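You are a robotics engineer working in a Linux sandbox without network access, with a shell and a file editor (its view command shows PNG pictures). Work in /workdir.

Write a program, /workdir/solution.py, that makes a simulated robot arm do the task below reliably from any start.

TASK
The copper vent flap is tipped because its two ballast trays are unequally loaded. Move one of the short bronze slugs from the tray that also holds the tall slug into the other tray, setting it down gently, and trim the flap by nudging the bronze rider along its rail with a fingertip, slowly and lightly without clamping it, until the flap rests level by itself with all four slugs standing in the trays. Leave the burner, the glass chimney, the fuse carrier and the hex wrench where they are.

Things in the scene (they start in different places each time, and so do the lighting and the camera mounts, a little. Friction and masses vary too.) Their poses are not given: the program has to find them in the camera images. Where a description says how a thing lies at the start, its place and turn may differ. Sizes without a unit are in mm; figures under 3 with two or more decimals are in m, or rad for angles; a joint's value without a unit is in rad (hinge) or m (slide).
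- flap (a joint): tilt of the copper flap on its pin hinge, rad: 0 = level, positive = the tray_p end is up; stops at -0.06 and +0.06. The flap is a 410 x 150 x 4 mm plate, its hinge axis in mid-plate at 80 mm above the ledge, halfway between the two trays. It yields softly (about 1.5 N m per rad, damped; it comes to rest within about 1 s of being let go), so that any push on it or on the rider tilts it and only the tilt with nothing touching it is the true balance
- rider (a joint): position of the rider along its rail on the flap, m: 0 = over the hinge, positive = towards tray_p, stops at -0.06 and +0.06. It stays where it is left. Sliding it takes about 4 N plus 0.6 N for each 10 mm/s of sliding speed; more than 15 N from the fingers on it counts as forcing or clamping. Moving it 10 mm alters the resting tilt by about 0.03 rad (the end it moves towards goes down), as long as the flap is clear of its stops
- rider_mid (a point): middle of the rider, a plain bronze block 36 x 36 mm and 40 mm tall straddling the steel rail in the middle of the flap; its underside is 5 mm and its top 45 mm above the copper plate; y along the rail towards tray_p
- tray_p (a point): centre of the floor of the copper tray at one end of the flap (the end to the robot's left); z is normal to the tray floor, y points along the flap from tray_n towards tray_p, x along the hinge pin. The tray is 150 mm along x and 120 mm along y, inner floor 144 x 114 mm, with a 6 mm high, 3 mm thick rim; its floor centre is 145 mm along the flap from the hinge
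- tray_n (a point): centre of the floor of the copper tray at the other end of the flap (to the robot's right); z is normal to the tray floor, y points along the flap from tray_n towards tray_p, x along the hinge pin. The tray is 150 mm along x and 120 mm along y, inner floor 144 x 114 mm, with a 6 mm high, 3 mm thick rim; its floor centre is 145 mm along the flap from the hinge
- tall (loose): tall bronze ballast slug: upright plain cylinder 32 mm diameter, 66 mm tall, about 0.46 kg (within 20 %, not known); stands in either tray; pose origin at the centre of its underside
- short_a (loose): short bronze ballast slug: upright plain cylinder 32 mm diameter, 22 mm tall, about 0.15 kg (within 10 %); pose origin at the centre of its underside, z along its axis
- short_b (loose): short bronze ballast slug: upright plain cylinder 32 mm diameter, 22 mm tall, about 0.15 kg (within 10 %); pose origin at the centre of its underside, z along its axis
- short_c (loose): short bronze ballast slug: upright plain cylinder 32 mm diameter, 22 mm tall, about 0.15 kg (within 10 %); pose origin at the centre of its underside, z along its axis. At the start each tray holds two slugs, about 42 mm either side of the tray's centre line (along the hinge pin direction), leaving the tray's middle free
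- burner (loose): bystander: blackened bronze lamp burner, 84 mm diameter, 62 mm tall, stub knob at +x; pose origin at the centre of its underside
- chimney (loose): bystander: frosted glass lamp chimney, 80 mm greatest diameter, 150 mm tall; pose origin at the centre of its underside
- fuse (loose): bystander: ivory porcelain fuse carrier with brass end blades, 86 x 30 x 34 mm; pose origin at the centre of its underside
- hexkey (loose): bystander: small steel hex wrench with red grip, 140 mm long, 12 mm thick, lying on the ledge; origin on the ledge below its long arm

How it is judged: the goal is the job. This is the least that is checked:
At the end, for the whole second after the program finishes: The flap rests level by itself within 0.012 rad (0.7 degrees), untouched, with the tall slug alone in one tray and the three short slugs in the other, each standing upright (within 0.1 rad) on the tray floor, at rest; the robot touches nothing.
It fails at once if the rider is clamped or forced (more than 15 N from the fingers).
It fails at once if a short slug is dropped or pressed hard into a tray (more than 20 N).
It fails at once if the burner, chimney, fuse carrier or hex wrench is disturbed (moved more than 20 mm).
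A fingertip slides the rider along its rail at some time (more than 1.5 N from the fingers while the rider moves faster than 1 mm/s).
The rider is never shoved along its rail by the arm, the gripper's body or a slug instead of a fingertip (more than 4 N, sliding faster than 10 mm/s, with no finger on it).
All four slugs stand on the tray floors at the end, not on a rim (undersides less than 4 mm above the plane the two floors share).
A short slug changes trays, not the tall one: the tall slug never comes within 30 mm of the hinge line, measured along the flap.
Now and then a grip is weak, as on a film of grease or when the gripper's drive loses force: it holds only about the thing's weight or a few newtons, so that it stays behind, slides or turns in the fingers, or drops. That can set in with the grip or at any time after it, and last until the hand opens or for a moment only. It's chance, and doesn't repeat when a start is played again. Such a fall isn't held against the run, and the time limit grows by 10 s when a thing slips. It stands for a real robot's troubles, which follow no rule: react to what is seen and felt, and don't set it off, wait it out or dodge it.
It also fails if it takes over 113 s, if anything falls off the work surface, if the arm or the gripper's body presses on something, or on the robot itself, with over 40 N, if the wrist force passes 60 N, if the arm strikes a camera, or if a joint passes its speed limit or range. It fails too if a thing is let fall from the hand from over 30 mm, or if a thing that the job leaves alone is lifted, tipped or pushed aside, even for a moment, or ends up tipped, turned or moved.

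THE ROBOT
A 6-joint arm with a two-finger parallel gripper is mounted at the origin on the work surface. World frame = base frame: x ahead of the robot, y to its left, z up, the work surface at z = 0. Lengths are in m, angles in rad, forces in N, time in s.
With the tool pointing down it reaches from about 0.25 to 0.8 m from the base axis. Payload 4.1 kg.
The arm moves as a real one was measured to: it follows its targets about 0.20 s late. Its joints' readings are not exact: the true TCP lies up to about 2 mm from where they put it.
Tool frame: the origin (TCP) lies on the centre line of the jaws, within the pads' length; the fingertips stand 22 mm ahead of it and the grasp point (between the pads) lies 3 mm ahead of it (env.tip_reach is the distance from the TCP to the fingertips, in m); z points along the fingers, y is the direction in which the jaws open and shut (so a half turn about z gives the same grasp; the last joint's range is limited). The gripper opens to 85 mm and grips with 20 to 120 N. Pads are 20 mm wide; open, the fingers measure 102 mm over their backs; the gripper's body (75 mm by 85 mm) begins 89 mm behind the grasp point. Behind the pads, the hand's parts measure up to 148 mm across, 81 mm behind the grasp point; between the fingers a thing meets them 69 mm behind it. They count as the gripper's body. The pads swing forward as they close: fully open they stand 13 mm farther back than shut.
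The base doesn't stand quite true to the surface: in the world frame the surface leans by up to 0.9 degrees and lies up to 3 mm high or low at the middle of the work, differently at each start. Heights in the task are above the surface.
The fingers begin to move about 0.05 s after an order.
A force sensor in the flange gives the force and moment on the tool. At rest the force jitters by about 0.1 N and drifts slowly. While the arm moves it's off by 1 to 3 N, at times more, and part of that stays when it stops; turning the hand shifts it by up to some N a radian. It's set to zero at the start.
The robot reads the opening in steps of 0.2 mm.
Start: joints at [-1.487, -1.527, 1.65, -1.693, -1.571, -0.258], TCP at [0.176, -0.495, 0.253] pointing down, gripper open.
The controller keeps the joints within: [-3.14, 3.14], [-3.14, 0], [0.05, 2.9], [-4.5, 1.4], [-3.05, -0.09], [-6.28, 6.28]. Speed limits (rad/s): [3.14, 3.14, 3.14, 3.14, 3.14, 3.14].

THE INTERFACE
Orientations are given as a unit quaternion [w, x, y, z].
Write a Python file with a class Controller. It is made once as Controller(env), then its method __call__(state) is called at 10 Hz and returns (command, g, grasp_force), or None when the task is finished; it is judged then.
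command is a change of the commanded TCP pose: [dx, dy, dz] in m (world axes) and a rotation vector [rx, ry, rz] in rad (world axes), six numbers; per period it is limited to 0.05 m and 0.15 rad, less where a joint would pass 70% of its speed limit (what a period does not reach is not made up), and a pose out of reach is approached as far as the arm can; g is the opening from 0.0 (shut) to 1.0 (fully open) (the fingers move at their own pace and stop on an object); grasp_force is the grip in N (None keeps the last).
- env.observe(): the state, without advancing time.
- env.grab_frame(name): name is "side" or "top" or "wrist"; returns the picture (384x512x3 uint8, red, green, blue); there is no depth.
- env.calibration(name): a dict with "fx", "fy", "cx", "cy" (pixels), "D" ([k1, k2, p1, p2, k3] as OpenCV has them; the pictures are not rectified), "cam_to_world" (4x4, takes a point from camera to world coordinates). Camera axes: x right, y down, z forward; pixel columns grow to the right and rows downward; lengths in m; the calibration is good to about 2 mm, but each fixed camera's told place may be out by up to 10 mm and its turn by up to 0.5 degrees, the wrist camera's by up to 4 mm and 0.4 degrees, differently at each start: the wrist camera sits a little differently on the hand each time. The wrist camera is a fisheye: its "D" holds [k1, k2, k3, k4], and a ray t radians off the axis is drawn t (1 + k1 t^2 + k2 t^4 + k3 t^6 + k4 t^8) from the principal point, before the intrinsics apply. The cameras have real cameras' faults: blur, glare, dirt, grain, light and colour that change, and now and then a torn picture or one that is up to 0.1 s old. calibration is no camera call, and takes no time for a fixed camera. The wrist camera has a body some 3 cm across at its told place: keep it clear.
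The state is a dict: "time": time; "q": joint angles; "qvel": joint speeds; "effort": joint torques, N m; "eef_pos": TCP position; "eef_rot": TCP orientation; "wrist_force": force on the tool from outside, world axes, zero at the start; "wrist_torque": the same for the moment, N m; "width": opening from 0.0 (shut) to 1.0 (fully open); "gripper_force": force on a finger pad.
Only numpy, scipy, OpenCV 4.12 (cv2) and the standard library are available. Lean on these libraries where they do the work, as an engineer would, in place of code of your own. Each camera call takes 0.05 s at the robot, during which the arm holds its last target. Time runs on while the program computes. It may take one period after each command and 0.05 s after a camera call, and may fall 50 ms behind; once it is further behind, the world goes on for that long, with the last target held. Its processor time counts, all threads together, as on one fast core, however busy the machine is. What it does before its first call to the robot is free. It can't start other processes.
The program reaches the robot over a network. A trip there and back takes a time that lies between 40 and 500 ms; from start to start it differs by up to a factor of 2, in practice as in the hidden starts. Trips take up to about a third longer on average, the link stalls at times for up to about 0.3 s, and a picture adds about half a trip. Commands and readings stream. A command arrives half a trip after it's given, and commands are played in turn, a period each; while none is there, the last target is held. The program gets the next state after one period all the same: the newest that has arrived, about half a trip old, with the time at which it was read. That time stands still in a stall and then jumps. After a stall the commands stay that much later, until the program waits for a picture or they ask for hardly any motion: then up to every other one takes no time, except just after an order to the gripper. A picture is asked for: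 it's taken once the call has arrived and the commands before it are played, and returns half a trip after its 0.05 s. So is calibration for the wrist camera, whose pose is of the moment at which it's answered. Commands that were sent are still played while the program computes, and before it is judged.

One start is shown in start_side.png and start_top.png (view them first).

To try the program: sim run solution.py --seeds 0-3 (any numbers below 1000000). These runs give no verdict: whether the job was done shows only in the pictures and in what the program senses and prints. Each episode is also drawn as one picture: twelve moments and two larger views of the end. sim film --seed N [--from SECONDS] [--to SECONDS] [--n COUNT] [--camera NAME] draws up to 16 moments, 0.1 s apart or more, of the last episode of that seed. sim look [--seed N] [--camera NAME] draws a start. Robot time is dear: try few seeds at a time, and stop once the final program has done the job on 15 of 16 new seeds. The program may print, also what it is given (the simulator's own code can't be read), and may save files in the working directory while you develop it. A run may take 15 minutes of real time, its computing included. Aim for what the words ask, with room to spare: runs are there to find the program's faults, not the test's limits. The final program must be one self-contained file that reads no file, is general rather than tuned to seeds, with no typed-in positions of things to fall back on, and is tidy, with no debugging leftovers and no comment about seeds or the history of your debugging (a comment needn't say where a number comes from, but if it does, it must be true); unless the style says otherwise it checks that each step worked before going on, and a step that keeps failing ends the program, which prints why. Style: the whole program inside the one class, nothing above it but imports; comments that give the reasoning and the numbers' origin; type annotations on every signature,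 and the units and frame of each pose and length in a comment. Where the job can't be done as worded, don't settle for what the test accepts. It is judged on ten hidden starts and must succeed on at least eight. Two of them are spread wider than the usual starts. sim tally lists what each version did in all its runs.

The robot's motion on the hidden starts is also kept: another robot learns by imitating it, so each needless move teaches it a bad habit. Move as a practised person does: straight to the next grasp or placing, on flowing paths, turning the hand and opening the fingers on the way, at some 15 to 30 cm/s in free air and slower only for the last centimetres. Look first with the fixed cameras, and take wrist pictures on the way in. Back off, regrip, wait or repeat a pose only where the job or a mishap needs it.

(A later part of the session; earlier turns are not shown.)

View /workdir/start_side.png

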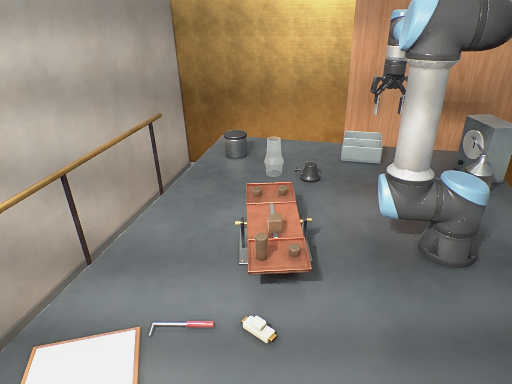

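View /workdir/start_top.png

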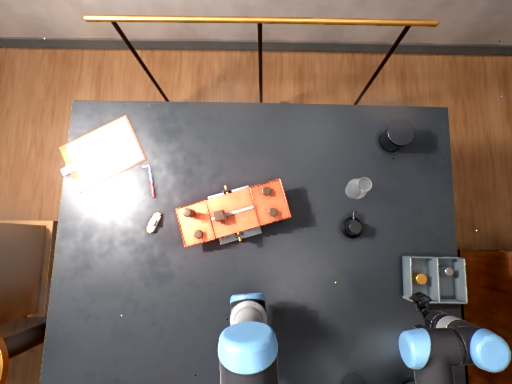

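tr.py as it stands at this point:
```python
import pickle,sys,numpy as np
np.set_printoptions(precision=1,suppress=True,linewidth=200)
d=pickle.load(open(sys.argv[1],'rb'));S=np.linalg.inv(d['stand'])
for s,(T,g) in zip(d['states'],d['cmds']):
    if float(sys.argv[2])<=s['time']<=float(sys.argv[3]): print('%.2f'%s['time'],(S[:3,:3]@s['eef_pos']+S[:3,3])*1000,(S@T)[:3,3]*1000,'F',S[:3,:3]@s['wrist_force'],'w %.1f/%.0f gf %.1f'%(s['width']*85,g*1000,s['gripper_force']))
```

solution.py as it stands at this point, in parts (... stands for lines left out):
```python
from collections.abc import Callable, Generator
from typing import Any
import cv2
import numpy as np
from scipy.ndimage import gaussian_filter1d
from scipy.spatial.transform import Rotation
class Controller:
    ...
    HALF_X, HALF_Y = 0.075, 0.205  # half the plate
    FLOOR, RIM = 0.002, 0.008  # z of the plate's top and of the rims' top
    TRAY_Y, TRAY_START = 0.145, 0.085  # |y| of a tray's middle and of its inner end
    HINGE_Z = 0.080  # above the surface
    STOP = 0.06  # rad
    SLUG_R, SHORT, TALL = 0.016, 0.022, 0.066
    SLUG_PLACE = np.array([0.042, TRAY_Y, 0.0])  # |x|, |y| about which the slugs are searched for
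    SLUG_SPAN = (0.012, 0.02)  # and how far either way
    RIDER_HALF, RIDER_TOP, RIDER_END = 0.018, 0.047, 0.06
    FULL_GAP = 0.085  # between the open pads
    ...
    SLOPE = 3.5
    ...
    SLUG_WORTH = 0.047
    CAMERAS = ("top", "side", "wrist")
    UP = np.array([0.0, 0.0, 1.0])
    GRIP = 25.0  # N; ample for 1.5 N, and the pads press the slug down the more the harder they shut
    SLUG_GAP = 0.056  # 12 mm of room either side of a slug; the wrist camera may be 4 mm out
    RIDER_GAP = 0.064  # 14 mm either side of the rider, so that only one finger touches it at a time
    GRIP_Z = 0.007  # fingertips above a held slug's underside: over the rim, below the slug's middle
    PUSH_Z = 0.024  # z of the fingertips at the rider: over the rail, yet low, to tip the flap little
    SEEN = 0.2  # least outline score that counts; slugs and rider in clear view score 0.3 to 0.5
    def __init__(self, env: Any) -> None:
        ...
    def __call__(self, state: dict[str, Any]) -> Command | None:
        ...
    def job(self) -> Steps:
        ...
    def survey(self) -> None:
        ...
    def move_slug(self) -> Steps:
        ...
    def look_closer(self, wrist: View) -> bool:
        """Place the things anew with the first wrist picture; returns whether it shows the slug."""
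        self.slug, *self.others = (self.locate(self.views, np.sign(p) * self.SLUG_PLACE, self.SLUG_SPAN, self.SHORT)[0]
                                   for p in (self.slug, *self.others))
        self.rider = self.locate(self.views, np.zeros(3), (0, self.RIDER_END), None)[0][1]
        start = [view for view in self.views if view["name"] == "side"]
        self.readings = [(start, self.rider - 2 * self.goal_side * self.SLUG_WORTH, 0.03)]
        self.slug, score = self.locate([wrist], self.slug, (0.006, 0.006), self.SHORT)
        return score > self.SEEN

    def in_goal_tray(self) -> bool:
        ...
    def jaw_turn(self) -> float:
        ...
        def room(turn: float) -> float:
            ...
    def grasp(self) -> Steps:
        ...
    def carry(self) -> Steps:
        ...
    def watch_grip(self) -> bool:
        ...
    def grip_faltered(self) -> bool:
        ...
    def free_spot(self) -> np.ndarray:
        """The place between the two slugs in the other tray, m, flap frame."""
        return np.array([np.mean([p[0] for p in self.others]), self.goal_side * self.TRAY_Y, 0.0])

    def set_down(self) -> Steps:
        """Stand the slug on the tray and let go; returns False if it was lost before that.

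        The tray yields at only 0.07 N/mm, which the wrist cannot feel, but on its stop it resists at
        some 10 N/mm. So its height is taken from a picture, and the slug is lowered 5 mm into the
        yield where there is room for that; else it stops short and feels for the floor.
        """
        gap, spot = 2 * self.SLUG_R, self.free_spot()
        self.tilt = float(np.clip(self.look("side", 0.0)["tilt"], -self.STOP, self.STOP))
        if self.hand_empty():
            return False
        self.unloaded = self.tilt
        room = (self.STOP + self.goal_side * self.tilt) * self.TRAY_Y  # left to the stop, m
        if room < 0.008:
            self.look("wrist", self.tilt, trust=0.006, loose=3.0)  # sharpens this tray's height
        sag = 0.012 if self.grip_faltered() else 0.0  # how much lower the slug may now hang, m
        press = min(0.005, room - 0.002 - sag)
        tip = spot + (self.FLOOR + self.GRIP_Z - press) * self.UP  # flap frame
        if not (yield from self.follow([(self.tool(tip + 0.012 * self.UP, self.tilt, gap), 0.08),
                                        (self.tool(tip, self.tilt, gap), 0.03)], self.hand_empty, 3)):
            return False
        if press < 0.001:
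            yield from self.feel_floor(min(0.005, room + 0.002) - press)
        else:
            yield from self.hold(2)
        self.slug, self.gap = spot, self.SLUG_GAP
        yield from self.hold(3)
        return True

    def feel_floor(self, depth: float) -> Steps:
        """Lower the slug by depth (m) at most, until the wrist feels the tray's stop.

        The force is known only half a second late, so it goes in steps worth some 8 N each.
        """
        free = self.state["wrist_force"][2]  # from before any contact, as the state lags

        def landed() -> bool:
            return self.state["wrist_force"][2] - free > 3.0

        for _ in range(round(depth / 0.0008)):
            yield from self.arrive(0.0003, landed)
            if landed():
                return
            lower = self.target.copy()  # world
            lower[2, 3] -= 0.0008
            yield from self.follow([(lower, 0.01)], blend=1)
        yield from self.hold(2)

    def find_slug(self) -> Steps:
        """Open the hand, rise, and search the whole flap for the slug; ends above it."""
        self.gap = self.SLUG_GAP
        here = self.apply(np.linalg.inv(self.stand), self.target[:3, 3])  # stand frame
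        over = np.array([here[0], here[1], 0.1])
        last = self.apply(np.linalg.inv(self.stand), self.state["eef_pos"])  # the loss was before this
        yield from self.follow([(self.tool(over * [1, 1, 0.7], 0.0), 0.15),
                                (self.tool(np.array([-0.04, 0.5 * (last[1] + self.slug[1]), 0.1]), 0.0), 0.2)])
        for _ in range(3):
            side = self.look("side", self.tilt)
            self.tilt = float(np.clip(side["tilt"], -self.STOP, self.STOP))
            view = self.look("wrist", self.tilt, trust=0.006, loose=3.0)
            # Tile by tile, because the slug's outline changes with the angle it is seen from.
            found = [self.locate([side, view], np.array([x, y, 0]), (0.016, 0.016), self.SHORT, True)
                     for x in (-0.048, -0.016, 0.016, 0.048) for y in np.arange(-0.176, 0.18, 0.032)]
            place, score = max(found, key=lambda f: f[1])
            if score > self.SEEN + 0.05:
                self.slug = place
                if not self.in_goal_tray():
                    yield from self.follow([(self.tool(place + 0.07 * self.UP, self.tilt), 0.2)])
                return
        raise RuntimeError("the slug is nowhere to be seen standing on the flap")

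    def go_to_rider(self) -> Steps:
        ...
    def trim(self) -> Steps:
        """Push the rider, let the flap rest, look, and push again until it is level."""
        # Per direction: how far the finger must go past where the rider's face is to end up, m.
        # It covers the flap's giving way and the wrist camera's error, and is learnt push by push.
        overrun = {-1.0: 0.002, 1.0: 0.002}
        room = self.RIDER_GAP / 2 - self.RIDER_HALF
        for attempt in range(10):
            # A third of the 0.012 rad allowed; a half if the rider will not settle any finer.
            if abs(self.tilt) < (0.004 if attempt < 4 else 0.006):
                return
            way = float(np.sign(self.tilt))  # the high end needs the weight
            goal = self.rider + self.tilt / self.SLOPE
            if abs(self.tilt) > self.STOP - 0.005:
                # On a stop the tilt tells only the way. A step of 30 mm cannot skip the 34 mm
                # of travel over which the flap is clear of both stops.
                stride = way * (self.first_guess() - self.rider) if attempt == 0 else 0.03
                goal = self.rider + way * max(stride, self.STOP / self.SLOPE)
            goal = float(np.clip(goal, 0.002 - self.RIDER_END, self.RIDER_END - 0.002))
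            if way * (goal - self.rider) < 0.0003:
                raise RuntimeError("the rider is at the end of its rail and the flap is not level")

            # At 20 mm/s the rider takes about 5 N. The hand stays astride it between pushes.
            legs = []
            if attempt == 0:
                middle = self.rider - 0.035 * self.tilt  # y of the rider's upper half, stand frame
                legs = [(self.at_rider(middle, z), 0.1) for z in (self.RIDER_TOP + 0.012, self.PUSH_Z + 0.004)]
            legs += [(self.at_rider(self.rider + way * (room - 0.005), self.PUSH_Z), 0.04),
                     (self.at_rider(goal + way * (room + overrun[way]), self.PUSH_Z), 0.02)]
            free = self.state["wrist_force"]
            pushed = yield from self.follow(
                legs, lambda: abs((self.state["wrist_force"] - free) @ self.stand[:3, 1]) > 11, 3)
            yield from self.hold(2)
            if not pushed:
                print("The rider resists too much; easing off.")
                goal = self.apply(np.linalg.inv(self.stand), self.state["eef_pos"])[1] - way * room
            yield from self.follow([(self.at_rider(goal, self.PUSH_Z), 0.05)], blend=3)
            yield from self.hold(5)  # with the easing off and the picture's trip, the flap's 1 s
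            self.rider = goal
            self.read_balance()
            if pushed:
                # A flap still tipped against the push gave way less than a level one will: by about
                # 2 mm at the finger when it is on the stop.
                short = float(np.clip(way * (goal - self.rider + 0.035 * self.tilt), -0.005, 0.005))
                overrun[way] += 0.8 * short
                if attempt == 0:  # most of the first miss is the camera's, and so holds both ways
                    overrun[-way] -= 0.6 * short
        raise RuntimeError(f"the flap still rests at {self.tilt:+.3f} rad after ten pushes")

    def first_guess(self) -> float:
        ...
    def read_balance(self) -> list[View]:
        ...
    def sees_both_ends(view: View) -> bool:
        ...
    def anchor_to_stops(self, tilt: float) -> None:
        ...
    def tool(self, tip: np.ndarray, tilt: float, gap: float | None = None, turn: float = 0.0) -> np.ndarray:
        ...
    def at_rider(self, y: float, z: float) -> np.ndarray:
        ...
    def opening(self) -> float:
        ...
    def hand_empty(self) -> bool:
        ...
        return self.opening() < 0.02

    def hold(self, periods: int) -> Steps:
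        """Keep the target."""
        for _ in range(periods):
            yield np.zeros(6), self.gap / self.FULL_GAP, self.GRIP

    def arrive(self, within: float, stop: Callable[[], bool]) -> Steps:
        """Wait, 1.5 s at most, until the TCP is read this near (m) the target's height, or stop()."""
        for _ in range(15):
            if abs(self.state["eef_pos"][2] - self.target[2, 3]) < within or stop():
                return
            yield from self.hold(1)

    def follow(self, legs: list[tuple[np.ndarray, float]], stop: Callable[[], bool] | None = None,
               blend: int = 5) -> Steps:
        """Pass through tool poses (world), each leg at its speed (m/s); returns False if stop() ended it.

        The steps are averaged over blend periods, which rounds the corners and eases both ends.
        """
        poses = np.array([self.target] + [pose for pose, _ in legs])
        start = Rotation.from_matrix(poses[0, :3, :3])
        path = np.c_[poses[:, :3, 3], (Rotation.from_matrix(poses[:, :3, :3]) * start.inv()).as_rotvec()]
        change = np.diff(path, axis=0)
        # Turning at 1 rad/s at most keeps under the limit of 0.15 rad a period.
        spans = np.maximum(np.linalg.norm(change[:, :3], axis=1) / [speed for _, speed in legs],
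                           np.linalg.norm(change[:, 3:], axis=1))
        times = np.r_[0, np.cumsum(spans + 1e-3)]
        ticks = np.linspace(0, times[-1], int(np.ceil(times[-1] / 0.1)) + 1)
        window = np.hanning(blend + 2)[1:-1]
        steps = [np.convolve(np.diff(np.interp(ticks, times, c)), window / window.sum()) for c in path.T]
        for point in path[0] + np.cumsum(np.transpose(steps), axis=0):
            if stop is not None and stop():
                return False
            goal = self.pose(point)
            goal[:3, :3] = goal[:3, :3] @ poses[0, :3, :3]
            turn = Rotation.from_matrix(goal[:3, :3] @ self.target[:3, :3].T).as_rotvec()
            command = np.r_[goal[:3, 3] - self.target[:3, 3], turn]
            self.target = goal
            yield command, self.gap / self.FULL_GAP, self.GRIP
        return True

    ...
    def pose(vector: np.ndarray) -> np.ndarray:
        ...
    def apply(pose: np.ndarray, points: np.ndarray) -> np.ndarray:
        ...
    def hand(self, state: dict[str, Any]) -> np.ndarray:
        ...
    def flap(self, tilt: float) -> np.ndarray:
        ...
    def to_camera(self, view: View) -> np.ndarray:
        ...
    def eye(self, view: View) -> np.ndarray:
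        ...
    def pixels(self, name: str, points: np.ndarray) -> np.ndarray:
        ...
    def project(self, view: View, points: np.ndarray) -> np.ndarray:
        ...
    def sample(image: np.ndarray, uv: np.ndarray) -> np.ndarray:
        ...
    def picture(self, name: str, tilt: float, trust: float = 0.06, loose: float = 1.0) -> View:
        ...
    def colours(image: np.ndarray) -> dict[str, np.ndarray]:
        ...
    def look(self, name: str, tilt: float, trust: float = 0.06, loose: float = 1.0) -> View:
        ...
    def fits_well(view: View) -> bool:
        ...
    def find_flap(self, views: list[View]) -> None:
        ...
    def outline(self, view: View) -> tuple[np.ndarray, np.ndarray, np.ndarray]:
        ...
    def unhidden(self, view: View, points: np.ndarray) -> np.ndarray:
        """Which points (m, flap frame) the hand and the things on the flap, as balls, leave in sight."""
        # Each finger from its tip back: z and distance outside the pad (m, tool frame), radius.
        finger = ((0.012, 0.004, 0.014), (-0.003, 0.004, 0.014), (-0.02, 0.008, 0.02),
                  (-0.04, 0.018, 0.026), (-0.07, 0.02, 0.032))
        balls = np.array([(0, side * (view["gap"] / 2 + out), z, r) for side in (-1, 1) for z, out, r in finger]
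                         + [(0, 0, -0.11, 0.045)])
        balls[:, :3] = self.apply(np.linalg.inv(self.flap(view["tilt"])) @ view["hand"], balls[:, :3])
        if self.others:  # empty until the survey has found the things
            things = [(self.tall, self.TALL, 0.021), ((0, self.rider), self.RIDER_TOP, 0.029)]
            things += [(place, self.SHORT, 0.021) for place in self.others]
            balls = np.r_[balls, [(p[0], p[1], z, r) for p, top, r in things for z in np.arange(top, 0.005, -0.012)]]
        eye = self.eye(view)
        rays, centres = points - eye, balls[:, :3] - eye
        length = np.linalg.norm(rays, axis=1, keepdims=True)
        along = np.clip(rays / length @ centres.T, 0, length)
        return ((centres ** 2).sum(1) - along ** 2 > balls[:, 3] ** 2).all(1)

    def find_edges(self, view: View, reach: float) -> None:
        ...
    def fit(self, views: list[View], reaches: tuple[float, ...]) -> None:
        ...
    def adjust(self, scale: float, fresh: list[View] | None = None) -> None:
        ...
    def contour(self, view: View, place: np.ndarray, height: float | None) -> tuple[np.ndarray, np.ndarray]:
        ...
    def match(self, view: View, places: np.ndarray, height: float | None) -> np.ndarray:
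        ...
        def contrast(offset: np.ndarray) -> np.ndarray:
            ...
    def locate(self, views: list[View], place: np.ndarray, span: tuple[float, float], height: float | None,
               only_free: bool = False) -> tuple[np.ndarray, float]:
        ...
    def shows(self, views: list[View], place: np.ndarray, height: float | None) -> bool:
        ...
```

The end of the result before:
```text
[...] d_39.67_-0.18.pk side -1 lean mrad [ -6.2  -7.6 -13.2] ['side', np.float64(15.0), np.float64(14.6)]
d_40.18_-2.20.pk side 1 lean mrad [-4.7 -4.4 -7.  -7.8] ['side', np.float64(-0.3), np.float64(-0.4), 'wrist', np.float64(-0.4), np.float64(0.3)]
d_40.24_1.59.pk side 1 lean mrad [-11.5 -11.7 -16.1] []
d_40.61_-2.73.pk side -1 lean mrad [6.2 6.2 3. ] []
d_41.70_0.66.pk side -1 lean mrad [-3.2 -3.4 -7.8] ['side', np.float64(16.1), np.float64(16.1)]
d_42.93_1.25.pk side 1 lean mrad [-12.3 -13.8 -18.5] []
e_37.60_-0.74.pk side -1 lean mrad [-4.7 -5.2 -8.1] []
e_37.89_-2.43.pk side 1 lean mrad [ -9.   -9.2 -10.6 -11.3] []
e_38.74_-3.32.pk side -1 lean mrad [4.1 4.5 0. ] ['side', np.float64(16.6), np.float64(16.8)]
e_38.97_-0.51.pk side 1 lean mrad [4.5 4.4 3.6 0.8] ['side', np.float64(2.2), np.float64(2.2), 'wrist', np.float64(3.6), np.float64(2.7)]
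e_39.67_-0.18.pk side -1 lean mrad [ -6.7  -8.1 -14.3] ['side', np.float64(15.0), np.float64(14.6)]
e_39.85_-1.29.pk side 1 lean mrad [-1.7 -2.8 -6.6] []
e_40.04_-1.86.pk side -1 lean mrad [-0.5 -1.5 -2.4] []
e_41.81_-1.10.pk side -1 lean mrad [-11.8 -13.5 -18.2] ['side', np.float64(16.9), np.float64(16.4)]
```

```bash
cd /workdir; python3 - <<'E'
s=open('/workdir/solution.py').read()
def rep(a,b):
    global s
    assert s.count(a)==1,(s.count(a),a); s=s.replace(a,b)
rep('''        The tray yields at only 0.07 N/mm, which the wrist cannot feel, but on its stop it resists at
        some 10 N/mm. So its height is taken from a picture, and the slug is lowered 5 mm into the
        yield where there is room for that; else it stops short and feels for the floor.
''','''        The tray yields at only 0.07 N/mm, which the wrist cannot feel, but on its stop it resists at
        some 10 N/mm. So its height is taken from a picture, good to about 3 mm, and the slug is
        lowered 3 to 5 mm into the yield. Within 4 mm of the stop it goes by feel.
''')
rep('''        if room < 0.008:
            self.look("wrist", self.tilt, trust=0.006, loose=3.0)  # sharpens this tray's height
''','')
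rep("room - 0.002 - sag","room - 0.004 - sag")
rep('''        if press < 0.001:
            yield from self.feel_floor(min(0.005, room + 0.002) - press)
''','''        if press < 0.003:
            yield from self.feel_floor(0.003 - press)
''')
a=s.index('        The force is known only half');b=s.index("    def find_slug")
s=s[:a]+'''        The force is known only half a second late. So the target never leads the height last read
        by more than 1 mm, which holds the force to about 10 N however long the lag.
        """
        free = self.state["wrist_force"][2]  # from before any contact, as the state lags
        bottom = self.target[2, 3] - depth  # z, world
        for _ in range(20 + round(depth / 0.0001)):
            if self.state["wrist_force"][2] - free > 3.0 or self.target[2, 3] < bottom or self.hand_empty():
                return
            step = float(np.clip(self.target[2, 3] - self.state["eef_pos"][2] + 0.001, 0, 0.0003))
            self.target[2, 3] -= step
            yield np.array([0, 0, -step, 0, 0, 0]), self.gap / self.FULL_GAP, self.GRIP
        raise RuntimeError("the hand does not come down, yet feels no tray")

'''+s[b:]
a=s.index("    def arrive");b=s.index("    def follow");s=s[:a]+s[b:]
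rep('''            if abs(self.tilt) > self.STOP - 0.005:
''','''            # Until a stop has been seen from this side, it may read up to 0.01 rad short.
            if abs(self.tilt) > self.STOP - (0.012 if attempt == 0 else 0.005):
''')
rep('''        self.slug, *self.others = (self.locate(self.views, np.sign(p) * self.SLUG_PLACE, self.SLUG_SPAN, self.SHORT)[0]
                                   for p in (self.slug, *self.others))
''','''        self.slug, *self.others = [
            self.locate(self.views, np.sign(place) * self.SLUG_PLACE, self.SLUG_SPAN, self.SHORT)[0]
            for place in (self.slug, *self.others)]
''')
rep('''            balls = np.r_[balls, [(p[0], p[1], z, r) for p, top, r in things for z in np.arange(top, 0.005, -0.012)]]
''','''            stacks = [(p[0], p[1], z, r) for p, top, r in things for z in np.arange(top, 0.005, -0.012)]
            balls = np.r_[balls, stacks]
''')
open('/workdir/solution.py','w').write(s)
E
python3 dev.py f; sim run run_dev.py --seeds 24-25 | grep -v drawn; python3 tr.py data/f_38.97*.pk 9.5 13;python3 tr.py data/f_40.18*.pk 9.5 13.5; sed -n 1,330p solution.py
```

```text
seed 24: ran (24.82 s, 0.3 s of it while the program computed)
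  peaks (forces smoothed over 0.04 s; joint_speed as a share of its limit): {'wrist_N': 7.98, 'joint_speed': 0.2}
  printed:
    0.0 survey [0.4714 0.0616] yaw 0.00 tall [ 0.0383 -0.137 ] rider 0.048
    11.2 set_down True tilt -0.0207 grip [ 0.0295 24.7701] [ 0.0295 24.8199]
    12.5   shows None [0.3001 0.449 ]
    12.5 read -57.6 side -57.6 wrist -57.6 rider 45.7 exp 46.0
    12.5   shows 0.022 [0.3998 0.2396]
    18.4 read -16.3 side -16.3 wrist -13.8 rider -3.2 exp -7.2
    21.6 read -3.6 side -3.6 wrist 0.4 rider -8.2 exp -7.9
    Done: the flap rests at -0.0036 rad.
    data/f_38.97_-0.51.pk
seed 25: ran (27.6 s, 0.24 s of it while the program computed)
  peaks (forces smoothed over 0.04 s; joint_speed as a share of its limit): {'wrist_N': 8.0, 'joint_speed': 0.17}
  printed:
    0.0 survey [ 0.5559 -0.1064] yaw -0.09 tall [ 0.042  -0.1433] rider 0.0583
    12.8 set_down True tilt -0.0592 grip [ 0.0295 24.6295] [ 0.0297 24.828 ]
    14.2   shows None [0.319  0.4441]
    14.2 read -60.0 side -60.0 wrist -59.9 rider 51.3 exp 52.7
    14.2   shows 0.022 [0.4415 0.4242]
    20.8 read -39.0 side -38.0 wrist -40.5 rider -10.9 exp -12.6
    24.4 read -1.7 side -0.5 wrist -3.4 rider -21.4 exp -22.1
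    Done: the flap rests at -0.0017 rad.
    data/f_40.18_-2.20.pk
2 run
9.59 [ -0.7 146.   51. ] [ -0.9 146.2  30.1] F [ 0.5 -2.3 -1.2] w 29.5/0 gf 24.8
9.69 [ -0.8 146.1  44.9] [ -0.9 146.1  28. ] F [ 0.3 -2.8 -0.8] w 29.5/0 gf 24.8
9.79 [ -0.9 146.2  39.9] [ -0.9 146.1  27.4] F [-1.2 -2.  -0.9] w 29.5/0 gf 24.8
9.89 [ -0.9 146.2  36.1] [ -0.9 146.1  27.4] F [ 1.2 -1.7 -1.6] w 29.5/0 gf 24.8
10.00 [ -0.9 146.2  32.8] [ -0.9 146.1  27.4] F [ 1.6 -1.  -1.5] w 29.5/0 gf 24.8
10.10 [ -0.9 146.2  30.3] [ -0.9 146.1  27.4] F [ 0.6 -2.9 -0.7] w 29.5/0 gf 24.9
10.19 [ -0.9 146.1  28.7] [ -0.9 146.1  27.4] F [-0.3 -2.7 -0.7] w 29.5/0 gf 24.9
10.29 [ -0.9 146.1  27.8] [ -0.9 146.1  27.1] F [-0.  -2.3 -0.7] w 29.5/0 gf 24.8
10.38 [ -0.9 146.1  27.5] [ -0.9 146.1  26.8] F [-0.2 -2.4 -0.7] w 29.5/0 gf 24.8
10.49 [ -0.9 146.1  27.4] [ -0.9 146.1  26.5] F [ 0.  -2.5 -0.3] w 29.5/0 gf 24.8
10.58 [ -0.9 146.1  27.3] [ -0.9 146.1  26.3] F [-0.1 -2.7 -0.6] w 29.5/0 gf 24.8
10.68 [ -0.9 146.1  27.2] [ -0.9 146.1  26.2] F [ 0.1 -2.7 -0.5] w 29.5/0 gf 24.8
10.78 [ -0.9 146.1  27. ] [ -0.9 146.1  26. ] F [ 0.2 -2.6 -0.7] w 29.5/0 gf 24.8
10.90 [ -0.9 146.1  26.7] [ -0.9 146.1  26. ] F [ 0.5 -2.2 -0.6] w 29.5/56 gf 24.8
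11.00 [ -0.9 146.1  26.5] [ -0.9 146.1  26. ] F [ 0.6 -1.9 -0.4] w 29.5/56 gf 24.8
11.08 [ -0.9 146.1  26.3] [ -0.9 146.1  26. ] F [ 0.6 -1.6 -0. ] w 29.5/56 gf 24.8
11.18 [ -0.9 146.1  26.2] [ -0.9 146.1  27.2] F [ 0.6 -2.  -0.1] w 30.1/64 gf 18.2
11.29 [ -0.9 146.1  26.1] [ -0.9 146.1  31.9] F [ 0.6 -2.1  0.8] w 45.3/64 gf 0.0
11.40 [ -0.9 146.1  26.1] [ -0.8 146.   41.4] F [ 0.7 -2.4  0.9] w 55.9/64 gf 0.0
11.46 [ -0.9 146.1  26. ] [ -0.7 145.6  54.2] F [ 0.5 -1.9  0.9] w 56.1/64 gf 0.0
11.59 [ -0.9 146.1  26.4] [ -0.7 142.7  66.5] F [ 0.4 -1.9  0.9] w 64.0/64 gf 0.0
11.70 [ -0.9 146.1  28.4] [ -0.6 134.8  75.2] F [ 0.8 -2.  -0.3] w 64.0/64 gf 0.0
11.78 [ -0.9 146.1  32.3] [ -0.5 121.   79.7] F [ 0.6 -2.9 -2. ] w 64.0/64 gf 0.0
11.88 [ -0.8 145.9  40.3] [ -0.4 103.2  81.4] F [ 1.  -2.5 -1. ] w 64.0/64 gf 0.0
11.99 [ -0.6 144.9  51.9] [-0.2 84.2 82.2] F [ 0.1 -1.8 -1.2] w 64.0/64 gf 0.0
12.09 [ -0.4 141.5  62.7] [-0.1 66.8 83. ] F [-0.2 -2.1 -1.4] w 64.0/64 gf 0.0
12.20 [ -0.3 133.   71.8] [-0.1 54.1 83.5] F [ 0.6 -1.3 -0.6] w 64.0/64 gf 0.0
12.29 [ -0.1 121.6  76.8] [-0.  47.8 83.8] F [ 0.2  0.3 -0.4] w 64.0/64 gf 0.0
12.40 [  0.  104.4  80. ] [-0.  46.2 83.9] F [-0.5 -1.  -0.3] w 64.0/64 gf 0.0
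12.50 [ 0.2 87.2 81.6] [ 0.1 46.6 81.4] F [ 1.1 -2.1  0. ] w 64.0/64 gf 0.0
9.59 [ -0.2 147.3  48.5] [ -0.2 147.7  27. ] F [-0.2 -0.2 -1. ] w 29.5/0 gf 24.8
9.68 [ -0.2 147.7  43.2] [ -0.2 147.6  25. ] F [-0.3  0.7 -0.3] w 29.5/0 gf 24.8
9.78 [ -0.2 147.9  37.6] [ -0.2 147.6  24.3] F [ 0.2 -0.1 -1.3] w 29.5/0 gf 24.8
9.88 [ -0.3 148.   34. ] [ -0.2 147.6  24.3] F [-0.4 -0.2 -0.8] w 29.5/0 gf 24.8
9.97 [ -0.2 147.9  30.8] [ -0.2 147.6  24.3] F [-0.1  0.2 -0.2] w 29.5/0 gf 24.8
10.08 [ -0.3 147.8  27.8] [ -0.2 147.6  24.3] F [-0.5  0.1 -0.5] w 29.5/0 gf 24.8
10.19 [ -0.3 147.7  25.8] [ -0.2 147.6  24.3] F [ 0.1  0.2 -0.8] w 29.5/0 gf 24.8
10.28 [ -0.3 147.6  24.9] [ -0.2 147.6  24. ] F [-0.   0.3  0. ] w 29.5/0 gf 24.8
10.37 [ -0.3 147.6  24.4] [ -0.2 147.6  23.7] F [-0.1  0.1 -0.6] w 29.5/0 gf 24.8
10.49 [ -0.3 147.6  24.2] [ -0.2 147.6  23.4] F [-0.4 -0.  -0.7] w 29.5/0 gf 24.8
10.57 [ -0.3 147.6  24.2] [ -0.2 147.6  23.2] F [-0.4  0.  -0.8] w 29.5/0 gf 24.8
10.67 [ -0.3 147.6  24.1] [ -0.2 147.6  23.1] F [-0.6 -0.2 -0.6] w 29.5/0 gf 24.8
10.78 [ -0.3 147.6  23.9] [ -0.2 147.6  22.9] F [-0.2  0.3 -0.6] w 29.5/0 gf 24.8
10.86 [ -0.3 147.6  23.7] [ -0.1 147.6  22.7] F [-0.4  0.3 -0.2] w 29.5/0 gf 24.8
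10.98 [ -0.3 147.6  23.3] [ -0.1 147.6  22.4] F [-0.8  0.1 -0.5] w 29.5/0 gf 24.8
11.09 [ -0.3 147.6  23.1] [ -0.1 147.6  22.1] F [-0.6  0.3 -0.5] w 29.5/0 gf 24.8
11.18 [ -0.3 147.6  23. ] [ -0.1 147.6  22. ] F [-0.5  0.  -0.3] w 29.5/0 gf 24.8
11.28 [ -0.2 147.6  22.8] [ -0.1 147.6  21.8] F [-0.6  0.7 -0.4] w 29.5/0 gf 24.8
11.37 [ -0.2 147.6  22.6] [ -0.1 147.6  21.6] F [-0.5  0.4 -0.3] w 29.5/0 gf 24.8
11.49 [ -0.3 147.6  22.3] [ -0.1 147.6  21.3] F [-0.5  0.2  0.1] w 29.5/0 gf 24.8
11.58 [ -0.2 147.6  22.1] [ -0.1 147.6  21.1] F [-0.3 -0.  -0.1] w 29.5/0 gf 24.8
11.68 [ -0.2 147.6  21.9] [ -0.1 147.6  20.9] F [ 0.1  0.2 -0. ] w 29.5/0 gf 24.8
11.79 [ -0.2 147.6  21.7] [ -0.1 147.6  20.7] F [-0.  -0.2  0.4] w 29.5/0 gf 24.8
11.88 [ -0.2 147.6  21.5] [ -0.1 147.6  20.5] F [0.1 0.1 0. ] w 29.5/0 gf 24.8
11.99 [ -0.2 147.6  21.2] [ -0.1 147.6  20.2] F [ 0.1  0.  -0.2] w 29.5/0 gf 24.8
12.08 [ -0.2 147.6  21. ] [ -0.1 147.6  20. ] F [-0.1 -0.3 -0.7] w 29.5/0 gf 24.8
12.18 [ -0.2 147.6  20.8] [ -0.1 147.6  19.8] F [-0.1 -0.1 -1. ] w 29.5/0 gf 24.8
12.28 [ -0.2 147.6  20.6] [ -0.1 147.6  19.6] F [-0.1 -0.1 -1.1] w 29.5/0 gf 24.8
12.38 [ -0.2 147.6  20.4] [ -0.1 147.6  19.4] F [-0.2 -0.4 -1.2] w 29.5/0 gf 24.8
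12.48 [ -0.2 147.6  20.2] [ -0.1 147.6  19.2] F [-0.4 -0.4  1. ] w 29.5/0 gf 25.0
12.57 [ -0.1 147.6  20.2] [ -0.1 147.6  19.2] F [-0.6 -0.2  2.7] w 29.5/56 gf 25.1
12.68 [ -0.  147.6  20.2] [ -0.1 147.6  19.2] F [-0.8  0.1  4.8] w 29.5/56 gf 25.3
12.78 [  0.1 147.6  20.1] [ -0.1 147.6  19.2] F [-0.8  0.2  6.8] w 29.5/56 gf 25.4
12.85 [  0.2 147.6  20.1] [ -0.1 147.6  20.4] F [-1.1 -0.1  8.2] w 29.5/64 gf 25.5
12.99 [ -0.1 147.6  19.4] [ -0.1 147.6  25.2] F [-0.1 -0.2  0.8] w 44.2/64 gf 0.0
13.08 [ -0.1 147.6  19.3] [ -0.1 147.6  34.6] F [ 0.1 -0.2  0.7] w 55.7/64 gf 0.0
13.19 [ -0.1 147.6  19.3] [ -0.  147.6  47.7] F [0.  0.1 0.7] w 56.6/64 gf 0.0
13.29 [ -0.2 147.6  19.5] [  0.  146.   60.8] F [ 0.3 -0.1  0.4] w 64.0/64 gf 0.0
13.35 [ -0.2 147.6  20.2] [  0.1 139.8  70.7] F [ 0.1 -0.6  0.2] w 64.0/64 gf 0.0
13.49 [ -0.2 147.6  25.5] [  0.1 127.4  76.2] F [ 0.2 -0.   0.5] w 64.0/64 gf 0.0
from collections.abc import Callable, Generator
from typing import Any

import cv2
import numpy as np
from scipy.ndimage import gaussian_filter1d
from scipy.spatial.transform import Rotation


class Controller:
    """Moves one short slug to the other tray, then trims the flap with the rider.

    Seeing: the flap's outline is fitted to all pictures at once, which gives the hinge's pose, the
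    cameras' mounting errors and a tilt per picture. The surface may lean by more than the tolerance
    on level, so level is not taken from the world frame but counted from the flap's stops.

    Units are m, rad, s and N; px are pixels. Poses are 4x4 matrices. The frames:
      world  the robot's base frame
      stand  fixed; origin on the hinge axis in mid-plate, x along the pin, y towards tray_p, z up
      flap   the stand frame turned about x by the tilt
      tool   origin at the TCP, z along the fingers, y the way the jaws move
    """

    Command = tuple[np.ndarray, float, float]
    Steps = Generator[Command, None, Any]  # a part of the job: yields one command per period
    View = dict[str, Any]  # a picture with its camera and the outline points found in it

    # From the task's description; lengths in m, flap frame unless said otherwise.
    HALF_X, HALF_Y = 0.075, 0.205  # half the plate
    FLOOR, RIM = 0.002, 0.008  # z of the plate's top and of the rims' top
    TRAY_Y, TRAY_START = 0.145, 0.085  # |y| of a tray's middle and of its inner end
    HINGE_Z = 0.080  # above the surface
    STOP = 0.06  # rad
    SLUG_R, SHORT, TALL = 0.016, 0.022, 0.066
    SLUG_PLACE = np.array([0.042, TRAY_Y, 0.0])  # |x|, |y| about which the slugs are searched for
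    SLUG_SPAN = (0.012, 0.02)  # and how far either way
    RIDER_HALF, RIDER_TOP, RIDER_END = 0.018, 0.047, 0.06
    FULL_GAP = 0.085  # between the open pads
    # Tilt per m of rider travel: the task says about 3, the cameras measured about 3.5.
    SLOPE = 3.5
    # Rider travel that makes up for a short slug in a tray: 0.15 kg g 0.145 m / 1.5 N m / 3 per m.
    SLUG_WORTH = 0.047

    CAMERAS = ("top", "side", "wrist")
    UP = np.array([0.0, 0.0, 1.0])
    GRIP = 25.0  # N; ample for 1.5 N, and the pads press the slug down the more the harder they shut
    SLUG_GAP = 0.056  # 12 mm of room either side of a slug; the wrist camera may be 4 mm out
    RIDER_GAP = 0.064  # 14 mm either side of the rider, so that only one finger touches it at a time
    GRIP_Z = 0.007  # fingertips above a held slug's underside: over the rim, below the slug's middle
    PUSH_Z = 0.024  # z of the fingertips at the rider: over the rail, yet low, to tip the flap little
    SEEN = 0.2  # least outline score that counts; slugs and rider in clear view score 0.3 to 0.5

    def __init__(self, env: Any) -> None:
        self.env = env
        self.script = self.job()
        self.state: dict[str, Any] = {}
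        self.target = np.eye(4)  # commanded tool pose, world
        self.gap = self.FULL_GAP  # commanded opening, m
        self.cal: dict[str, dict] = {}
        self.hand_eye = np.eye(4)  # told pose of the wrist camera, tool frame

        # The unknowns of the outline fit.
        self.views: list[Controller.View] = []
        self.stand = np.eye(4)  # pose of the stand, world
        self.mount = {c: np.zeros(6) for c in self.CAMERAS}  # error of the told pose, camera frame
        self.bias = {c: np.zeros(9) for c in self.CAMERAS}  # edge shift, px: 8 stretches, 1 for all

        # The scene. Slugs are the centres of their undersides' places (x, y, 0), m, flap frame.
        self.tilt = 0.0  # latest resting tilt, rad
        self.rider = 0.0  # y of the rider, m, flap frame
        self.tall = np.zeros(3)
        self.slug = np.zeros(3)  # the short slug that is to move
        self.others: list[np.ndarray] = []  # the two short slugs that stay
        self.goal_side = 0.0  # sign of y of the tray that gets the slug
        self.grips: list[tuple[float, float]] = []  # opening (m) and pad force (N) since the grasp
        self.unloaded: float | None = None  # resting tilt with the slug in the air, rad
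        # Pictures of the resting flap, each with the rider's y (m) that would give the same balance
        # with the slugs in their final places, and that figure's uncertainty as a tilt (rad).
        self.readings: list[tuple[list[Controller.View], float, float]] = []

    def __call__(self, state: dict[str, Any]) -> Command | None:
        self.state = state
        try:
            return next(self.script, None)
        except RuntimeError as reason:
            print(f"Gave up: {reason}")
            return None

    # ------------------------------------------------------------------ the job

    def job(self) -> Steps:
        """The whole task, from the first look to the hand's leaving."""
        self.target = self.hand(self.state)
        self.cal = {name: self.env.calibration(name) for name in self.CAMERAS}
        self.hand_eye = np.linalg.inv(self.target) @ self.cal["wrist"]["cam_to_world"]
        self.survey()
        yield from self.move_slug()
        yield from self.trim()
        yield from self.follow([(self.at_rider(self.rider, 0.09), 0.15)])
        print(f"Done: the flap rests at {self.tilt:+.4f} rad.")

    def survey(self) -> None:
        """Find the flap, the slugs and the rider with the fixed cameras."""
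        for _ in range(4):
            views = [self.picture(name, 0.0) for name in ("top", "side")]
            self.views, self.others = [], []
            for name in self.CAMERAS:
                self.mount[name][:], self.bias[name][:] = 0.0, 0.0
            self.find_flap(views)
            views[0]["prior"] = (0.0, 0.04)
            self.fit(views, (10, 6, 3))
            side = views[1]
            views[0]["prior"] = (side["tilt"], 0.005)  # from above the tilt hardly shows
            self.fit(views, (3,))

            corners = [(sx, sy) for sx in (-1, 1) for sy in (-1, 1)]
            short, tall = ({c: self.locate(views, self.SLUG_PLACE * [*c, 0], self.SLUG_SPAN, height)
                            for c in corners} for height in (self.SHORT, self.TALL))
            # The tall slug is where its shape fits better than a short one's, and its tray is low.
            sx, sy = max(corners, key=lambda c: tall[c][1] - short[c][1] - c[1] * side["tilt"])
            rider, _ = self.locate(views, np.zeros(3), (0, self.RIDER_END), None)
            needed = ((tall[sx, sy][0], self.TALL), (short[-sx, sy][0], self.SHORT), (rider, None))
            if self.fits_well(side) and all(self.shows(views, *thing) for thing in needed):
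                break
        else:
            raise RuntimeError("the fixed cameras do not show the flap with its slugs and rider")
        self.tall, self.slug, self.rider = tall[sx, sy][0], short[-sx, sy][0], rider[1]
        self.others = [short[x, -sy][0] for x in (-1, 1)]
        self.goal_side = -sy
        # A clearly tipped flap lies on its stop: the extra 0.3 kg in one tray are worth 0.29 rad.
        if -sy * side["tilt"] > 0.02:
            side["prior"] = (-sy * self.STOP, 0.0005)
            views[0]["prior"] = (-sy * self.STOP, 0.005)
        self.fit(views, (3, 3))
        self.tilt = side["tilt"]

    def move_slug(self) -> Steps:
        """Get the slug into the other tray; ends with the open hand above the rider."""
        self.gap = self.SLUG_GAP
        # The fingertips stay over 0.17 m above the surface on this line; the chimney is 0.15 m tall.
        yield from self.follow([(self.tool(self.slug + 0.1 * self.UP, self.tilt), 0.28)], blend=7)
        yield from self.hold(2)
        view = self.look("wrist", self.tilt, trust=0.006, loose=3.0)
        if not self.look_closer(view):
            yield from self.find_slug()
        for _ in range(4):
            if not self.in_goal_tray():
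                if not ((yield from self.grasp()) and (yield from self.carry())
                        and (yield from self.set_down())):
                    print("The slug is not in the hand; looking for it.")
                    yield from self.find_slug()
                    continue
            views = yield from self.go_to_rider()
            if self.shows(views, self.slug, self.SHORT):
                return
            print("The slug is not where it was left; looking for it.")
            self.readings.pop()
            yield from self.find_slug()
        raise RuntimeError("the slug did not reach the other tray in four tries")

    def look_closer(self, wrist: View) -> bool:
        """Place the things anew with the first wrist picture; returns whether it shows the slug."""
        self.slug, *self.others = [
            self.locate(self.views, np.sign(place) * self.SLUG_PLACE, self.SLUG_SPAN, self.SHORT)[0]
            for place in (self.slug, *self.others)]
        self.rider = self.locate(self.views, np.zeros(3), (0, self.RIDER_END), None)[0][1]
        start = [view for view in self.views if view["name"] == "side"]
        self.readings = [(start, self.rider - 2 * self.goal_side * self.SLUG_WORTH, 0.03)]
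        self.slug, score = self.locate([wrist], self.slug, (0.006, 0.006), self.SHORT)
        return score > self.SEEN

    def in_goal_tray(self) -> bool:
        """Whether the slug stands on the other tray's floor (144 x 114 mm), not on a rim or a slug."""
        off_centre = np.abs(self.slug[:2] - [0, self.goal_side * self.TRAY_Y])
        apart = min(np.linalg.norm(self.slug - p) for p in self.others) > 2 * self.SLUG_R
        return bool(apart and (off_centre + self.SLUG_R < [0.072, 0.057]).all())

    def jaw_turn(self) -> float:
        """The least turn (rad) from jaws along the flap that leaves the fingers 8 mm of room."""
        things = np.array([self.tall, *self.others, [0, self.rider, 0]])[:, :2]  # m, flap frame
        radii = np.array([self.SLUG_R] * 3 + [np.sqrt(2) * self.RIDER_HALF])
        # The open fingers from above: 20 mm wide and 9 mm thick; m, from the slug.
        reach = self.SLUG_GAP / 2 + 0.009
        corners = np.array([(x, y, 0) for x in (-0.01, 0, 0.01) for y in (-reach, -0.02, 0.02, reach)])

        def room(turn: float) -> float:
            fingers = (self.slug + Rotation.from_euler("z", turn).apply(corners))[:, None, :2]
            return min(0.008, (np.linalg.norm(fingers - things, axis=-1) - radii).min())

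        return max(np.radians([0, 30, -30, 60, -60, 90]), key=room)

    def grasp(self) -> Steps:
        """Take the slug from above; returns whether it is held."""
        tip = self.slug + (self.FLOOR + self.GRIP_Z) * self.UP  # flap frame
        gap, turn = 2 * self.SLUG_R, self.jaw_turn()
        legs = [(self.tool(tip + 0.05 * self.UP, self.tilt, gap, turn), 0.16)] if turn else []
        yield from self.follow(legs + [(self.tool(tip + 0.02 * self.UP, self.tilt, gap, turn), 0.16),
                                       (self.tool(tip, self.tilt, gap, turn), 0.06)])
        # The pads swing forward as they shut: met at full speed, they knock the slug into the tray.
        for closing in (self.SLUG_GAP, 0.045, 0.037, 0.033, 0.030, 0.027):
            self.gap = closing
            yield from self.hold(1)
        self.gap = 0.0
        for _ in range(20):
            yield from self.hold(1)
            if self.hand_empty() or (self.opening() < 0.036 and self.state["gripper_force"] > 5):
                break
        return not self.hand_empty() and self.opening() < 0.036

    def carry(self) -> Steps:
        """Carry the slug low past the rider to above the free tray; returns whether it is still held."""
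        gap, ahead = 2 * self.SLUG_R, self.goal_side
        lane = np.copysign(0.046, self.slug[0])  # x, stand frame: 12 mm clear of the rider
        # Fingertips, stand frame. At z = 0.034 the slug clears a rim of the tipped flap by 13 mm,
        # at z = 0.05 it clears the other short slugs by 10 mm even with their tray fully up.
        way = [p for p in ([lane, -ahead * 0.08, 0.034], [lane, ahead * 0.02, 0.034],
                           [lane, ahead * 0.085, 0.05]) if ahead * (p[1] - self.slug[1]) > 0.03]
        # The tray follows the slug up by as much as 17 mm.
        lift = self.slug + (self.FLOOR + self.GRIP_Z + (0.028 if len(way) > 1 else 0.05)) * self.UP
        legs = [(self.tool(lift, self.tilt, gap, self.jaw_turn()), 0.1)]
        legs += [(self.tool(np.array(p), 0.0, gap), 0.2) for p in way]
        legs.append((self.tool(self.free_spot() + 0.05 * self.UP, 0.0, gap), 0.16))
        self.grips = []
        return (yield from self.follow(legs, stop=self.watch_grip))

    def watch_grip(self) -> bool:
        """Note how the grip is doing; returns whether the slug is gone."""
        self.grips.append((self.opening(), self.state["gripper_force"]))
        return self.hand_empty()

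    def grip_faltered(self) -> bool:
        """A sound grip, once settled, keeps its force and its opening to within one 0.2 mm step."""
        openings, forces = np.transpose(self.grips[2:])
        return bool(forces.min() < 0.6 * self.GRIP or np.ptp(openings) > 0.0005)

    def free_spot(self) -> np.ndarray:
        """The place between the two slugs in the other tray, m, flap frame."""
        return np.array([np.mean([p[0] for p in self.others]), self.goal_side * self.TRAY_Y, 0.0])

    def set_down(self) -> Steps:
        """Stand the slug on the tray and let go; returns False if it was lost before that.

        The tray yields at only 0.07 N/mm, which the wrist cannot feel, but on its stop it resists at
        some 10 N/mm. So its height is taken from a picture, good to about 3 mm, and the slug is
        lowered 3 to 5 mm into the yield. Within 4 mm of the stop it goes by feel.
        """
        gap, spot = 2 * self.SLUG_R, self.free_spot()
        self.tilt = float(np.clip(self.look("side", 0.0)["tilt"], -self.STOP, self.STOP))
        if self.hand_empty():
            return False
        self.unloaded = self.tilt
        room = (self.STOP + self.goal_side * self.tilt) * self.TRAY_Y  # left to the stop, m
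        sag = 0.012 if self.grip_faltered() else 0.0  # how much lower the slug may now hang, m
        press = min(0.005, room - 0.004 - sag)
        tip = spot + (self.FLOOR + self.GRIP_Z - press) * self.UP  # flap frame
        if not (yield from self.follow([(self.tool(tip + 0.012 * self.UP, self.tilt, gap), 0.08),
                                        (self.tool(tip, self.tilt, gap), 0.03)], self.hand_empty, 3)):
            return False
        if press < 0.003:
            yield from self.feel_floor(0.003 - press)
        else:
            yield from self.hold(2)
        self.slug, self.gap = spot, self.SLUG_GAP
        yield from self.hold(3)
        return True

    def feel_floor(self, depth: float) -> Steps:
        """Lower the slug by depth (m) at most, until the wrist feels the tray's stop.

        The force is known only half a second late. So the target never leads the height last read
        by more than 1 mm, which holds the force to about 10 N however long the lag.
        """
        free = self.state["wrist_force"][2]  # from before any contact, as the state lags
        bottom = self.target[2, 3] - depth  # z, world
        for _ in range(20 + round(depth / 0.0001)):
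            if self.state["wrist_force"][2] - free > 3.0 or self.target[2, 3] < bottom or self.hand_empty():
                return
            step = float(np.clip(self.target[2, 3] - self.state["eef_pos"][2] + 0.001, 0, 0.0003))
            self.target[2, 3] -= step
            yield np.array([0, 0, -step, 0, 0, 0]), self.gap / self.FULL_GAP, self.GRIP
        raise RuntimeError("the hand does not come down, yet feels no tray")

    def find_slug(self) -> Steps:
        """Open the hand, rise, and search the whole flap for the slug; ends above it."""
        self.gap = self.SLUG_GAP
        here = self.apply(np.linalg.inv(self.stand), self.target[:3, 3])  # stand frame
        over = np.array([here[0], here[1], 0.1])
        last = self.apply(np.linalg.inv(self.stand), self.state["eef_pos"])  # the loss was before this
        yield from self.follow([(self.tool(over * [1, 1, 0.7], 0.0), 0.15),
                                (self.tool(np.array([-0.04, 0.5 * (last[1] + self.slug[1]), 0.1]), 0.0), 0.2)])
        for _ in range(3):
            side = self.look("side", self.tilt)
            self.tilt = float(np.clip(side["tilt"], -self.STOP, self.STOP))
            view = self.look("wrist", self.tilt, trust=0.006, loose=3.0)
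            # Tile by tile, because the slug's outline changes with the angle it is seen from.
            found = [self.locate([side, view], np.array([x, y, 0]), (0.016, 0.016), self.SHORT, True)
                     for x in (-0.048, -0.016, 0.016, 0.048) for y in np.arange(-0.176, 0.18, 0.032)]
            place, score = max(found, key=lambda f: f[1])
            if score > self.SEEN + 0.05:
                self.slug = place
                if not self.in_goal_tray():
                    yield from self.follow([(self.tool(place + 0.07 * self.UP, self.tilt), 0.2)])
                return
        raise RuntimeError("the slug is nowhere to be seen standing on the flap")

    def go_to_rider(self) -> Steps:
        """Rise to 20 mm above the rider and read the balance; returns the pictures."""
        here = self.apply(np.linalg.inv(self.stand), self.target[:3, 3])  # stand frame
        self.gap = self.RIDER_GAP
        legs = [(self.tool(np.array([here[0], here[1], 0.062]), 0.0), 0.15)] if here[2] < 0.07 else []
        yield from self.follow(legs + [(self.at_rider(self.rider, self.RIDER_TOP + 0.02), 0.2)])
        return self.read_balance()

    def trim(self) -> Steps:
        """Push the rider, let the flap rest, look, and push again until it is level."""
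        # Per direction: how far the finger must go past where the rider's face is to end up, m.
        # It covers the flap's giving way and the wrist camera's error, and is learnt push by push.
        overrun = {-1.0: 0.002, 1.0: 0.002}
        room = self.RIDER_GAP / 2 - self.RIDER_HALF
        for attempt in range(10):
            # A third of the 0.012 rad allowed; a half if the rider will not settle any finer.
            if abs(self.tilt) < (0.004 if attempt < 4 else 0.006):
                return
            way = float(np.sign(self.tilt))  # the high end needs the weight
            goal = self.rider + self.tilt / self.SLOPE
            # Until a stop has been seen from this side, it may read up to 0.01 rad short.
            if abs(self.tilt) > self.STOP - (0.012 if attempt == 0 else 0.005):
                # On a stop the tilt tells only the way. A step of 30 mm cannot skip the 34 mm
                # of travel over which the flap is clear of both stops.
                stride = way * (self.first_guess() - self.rider) if attempt == 0 else 0.03
```

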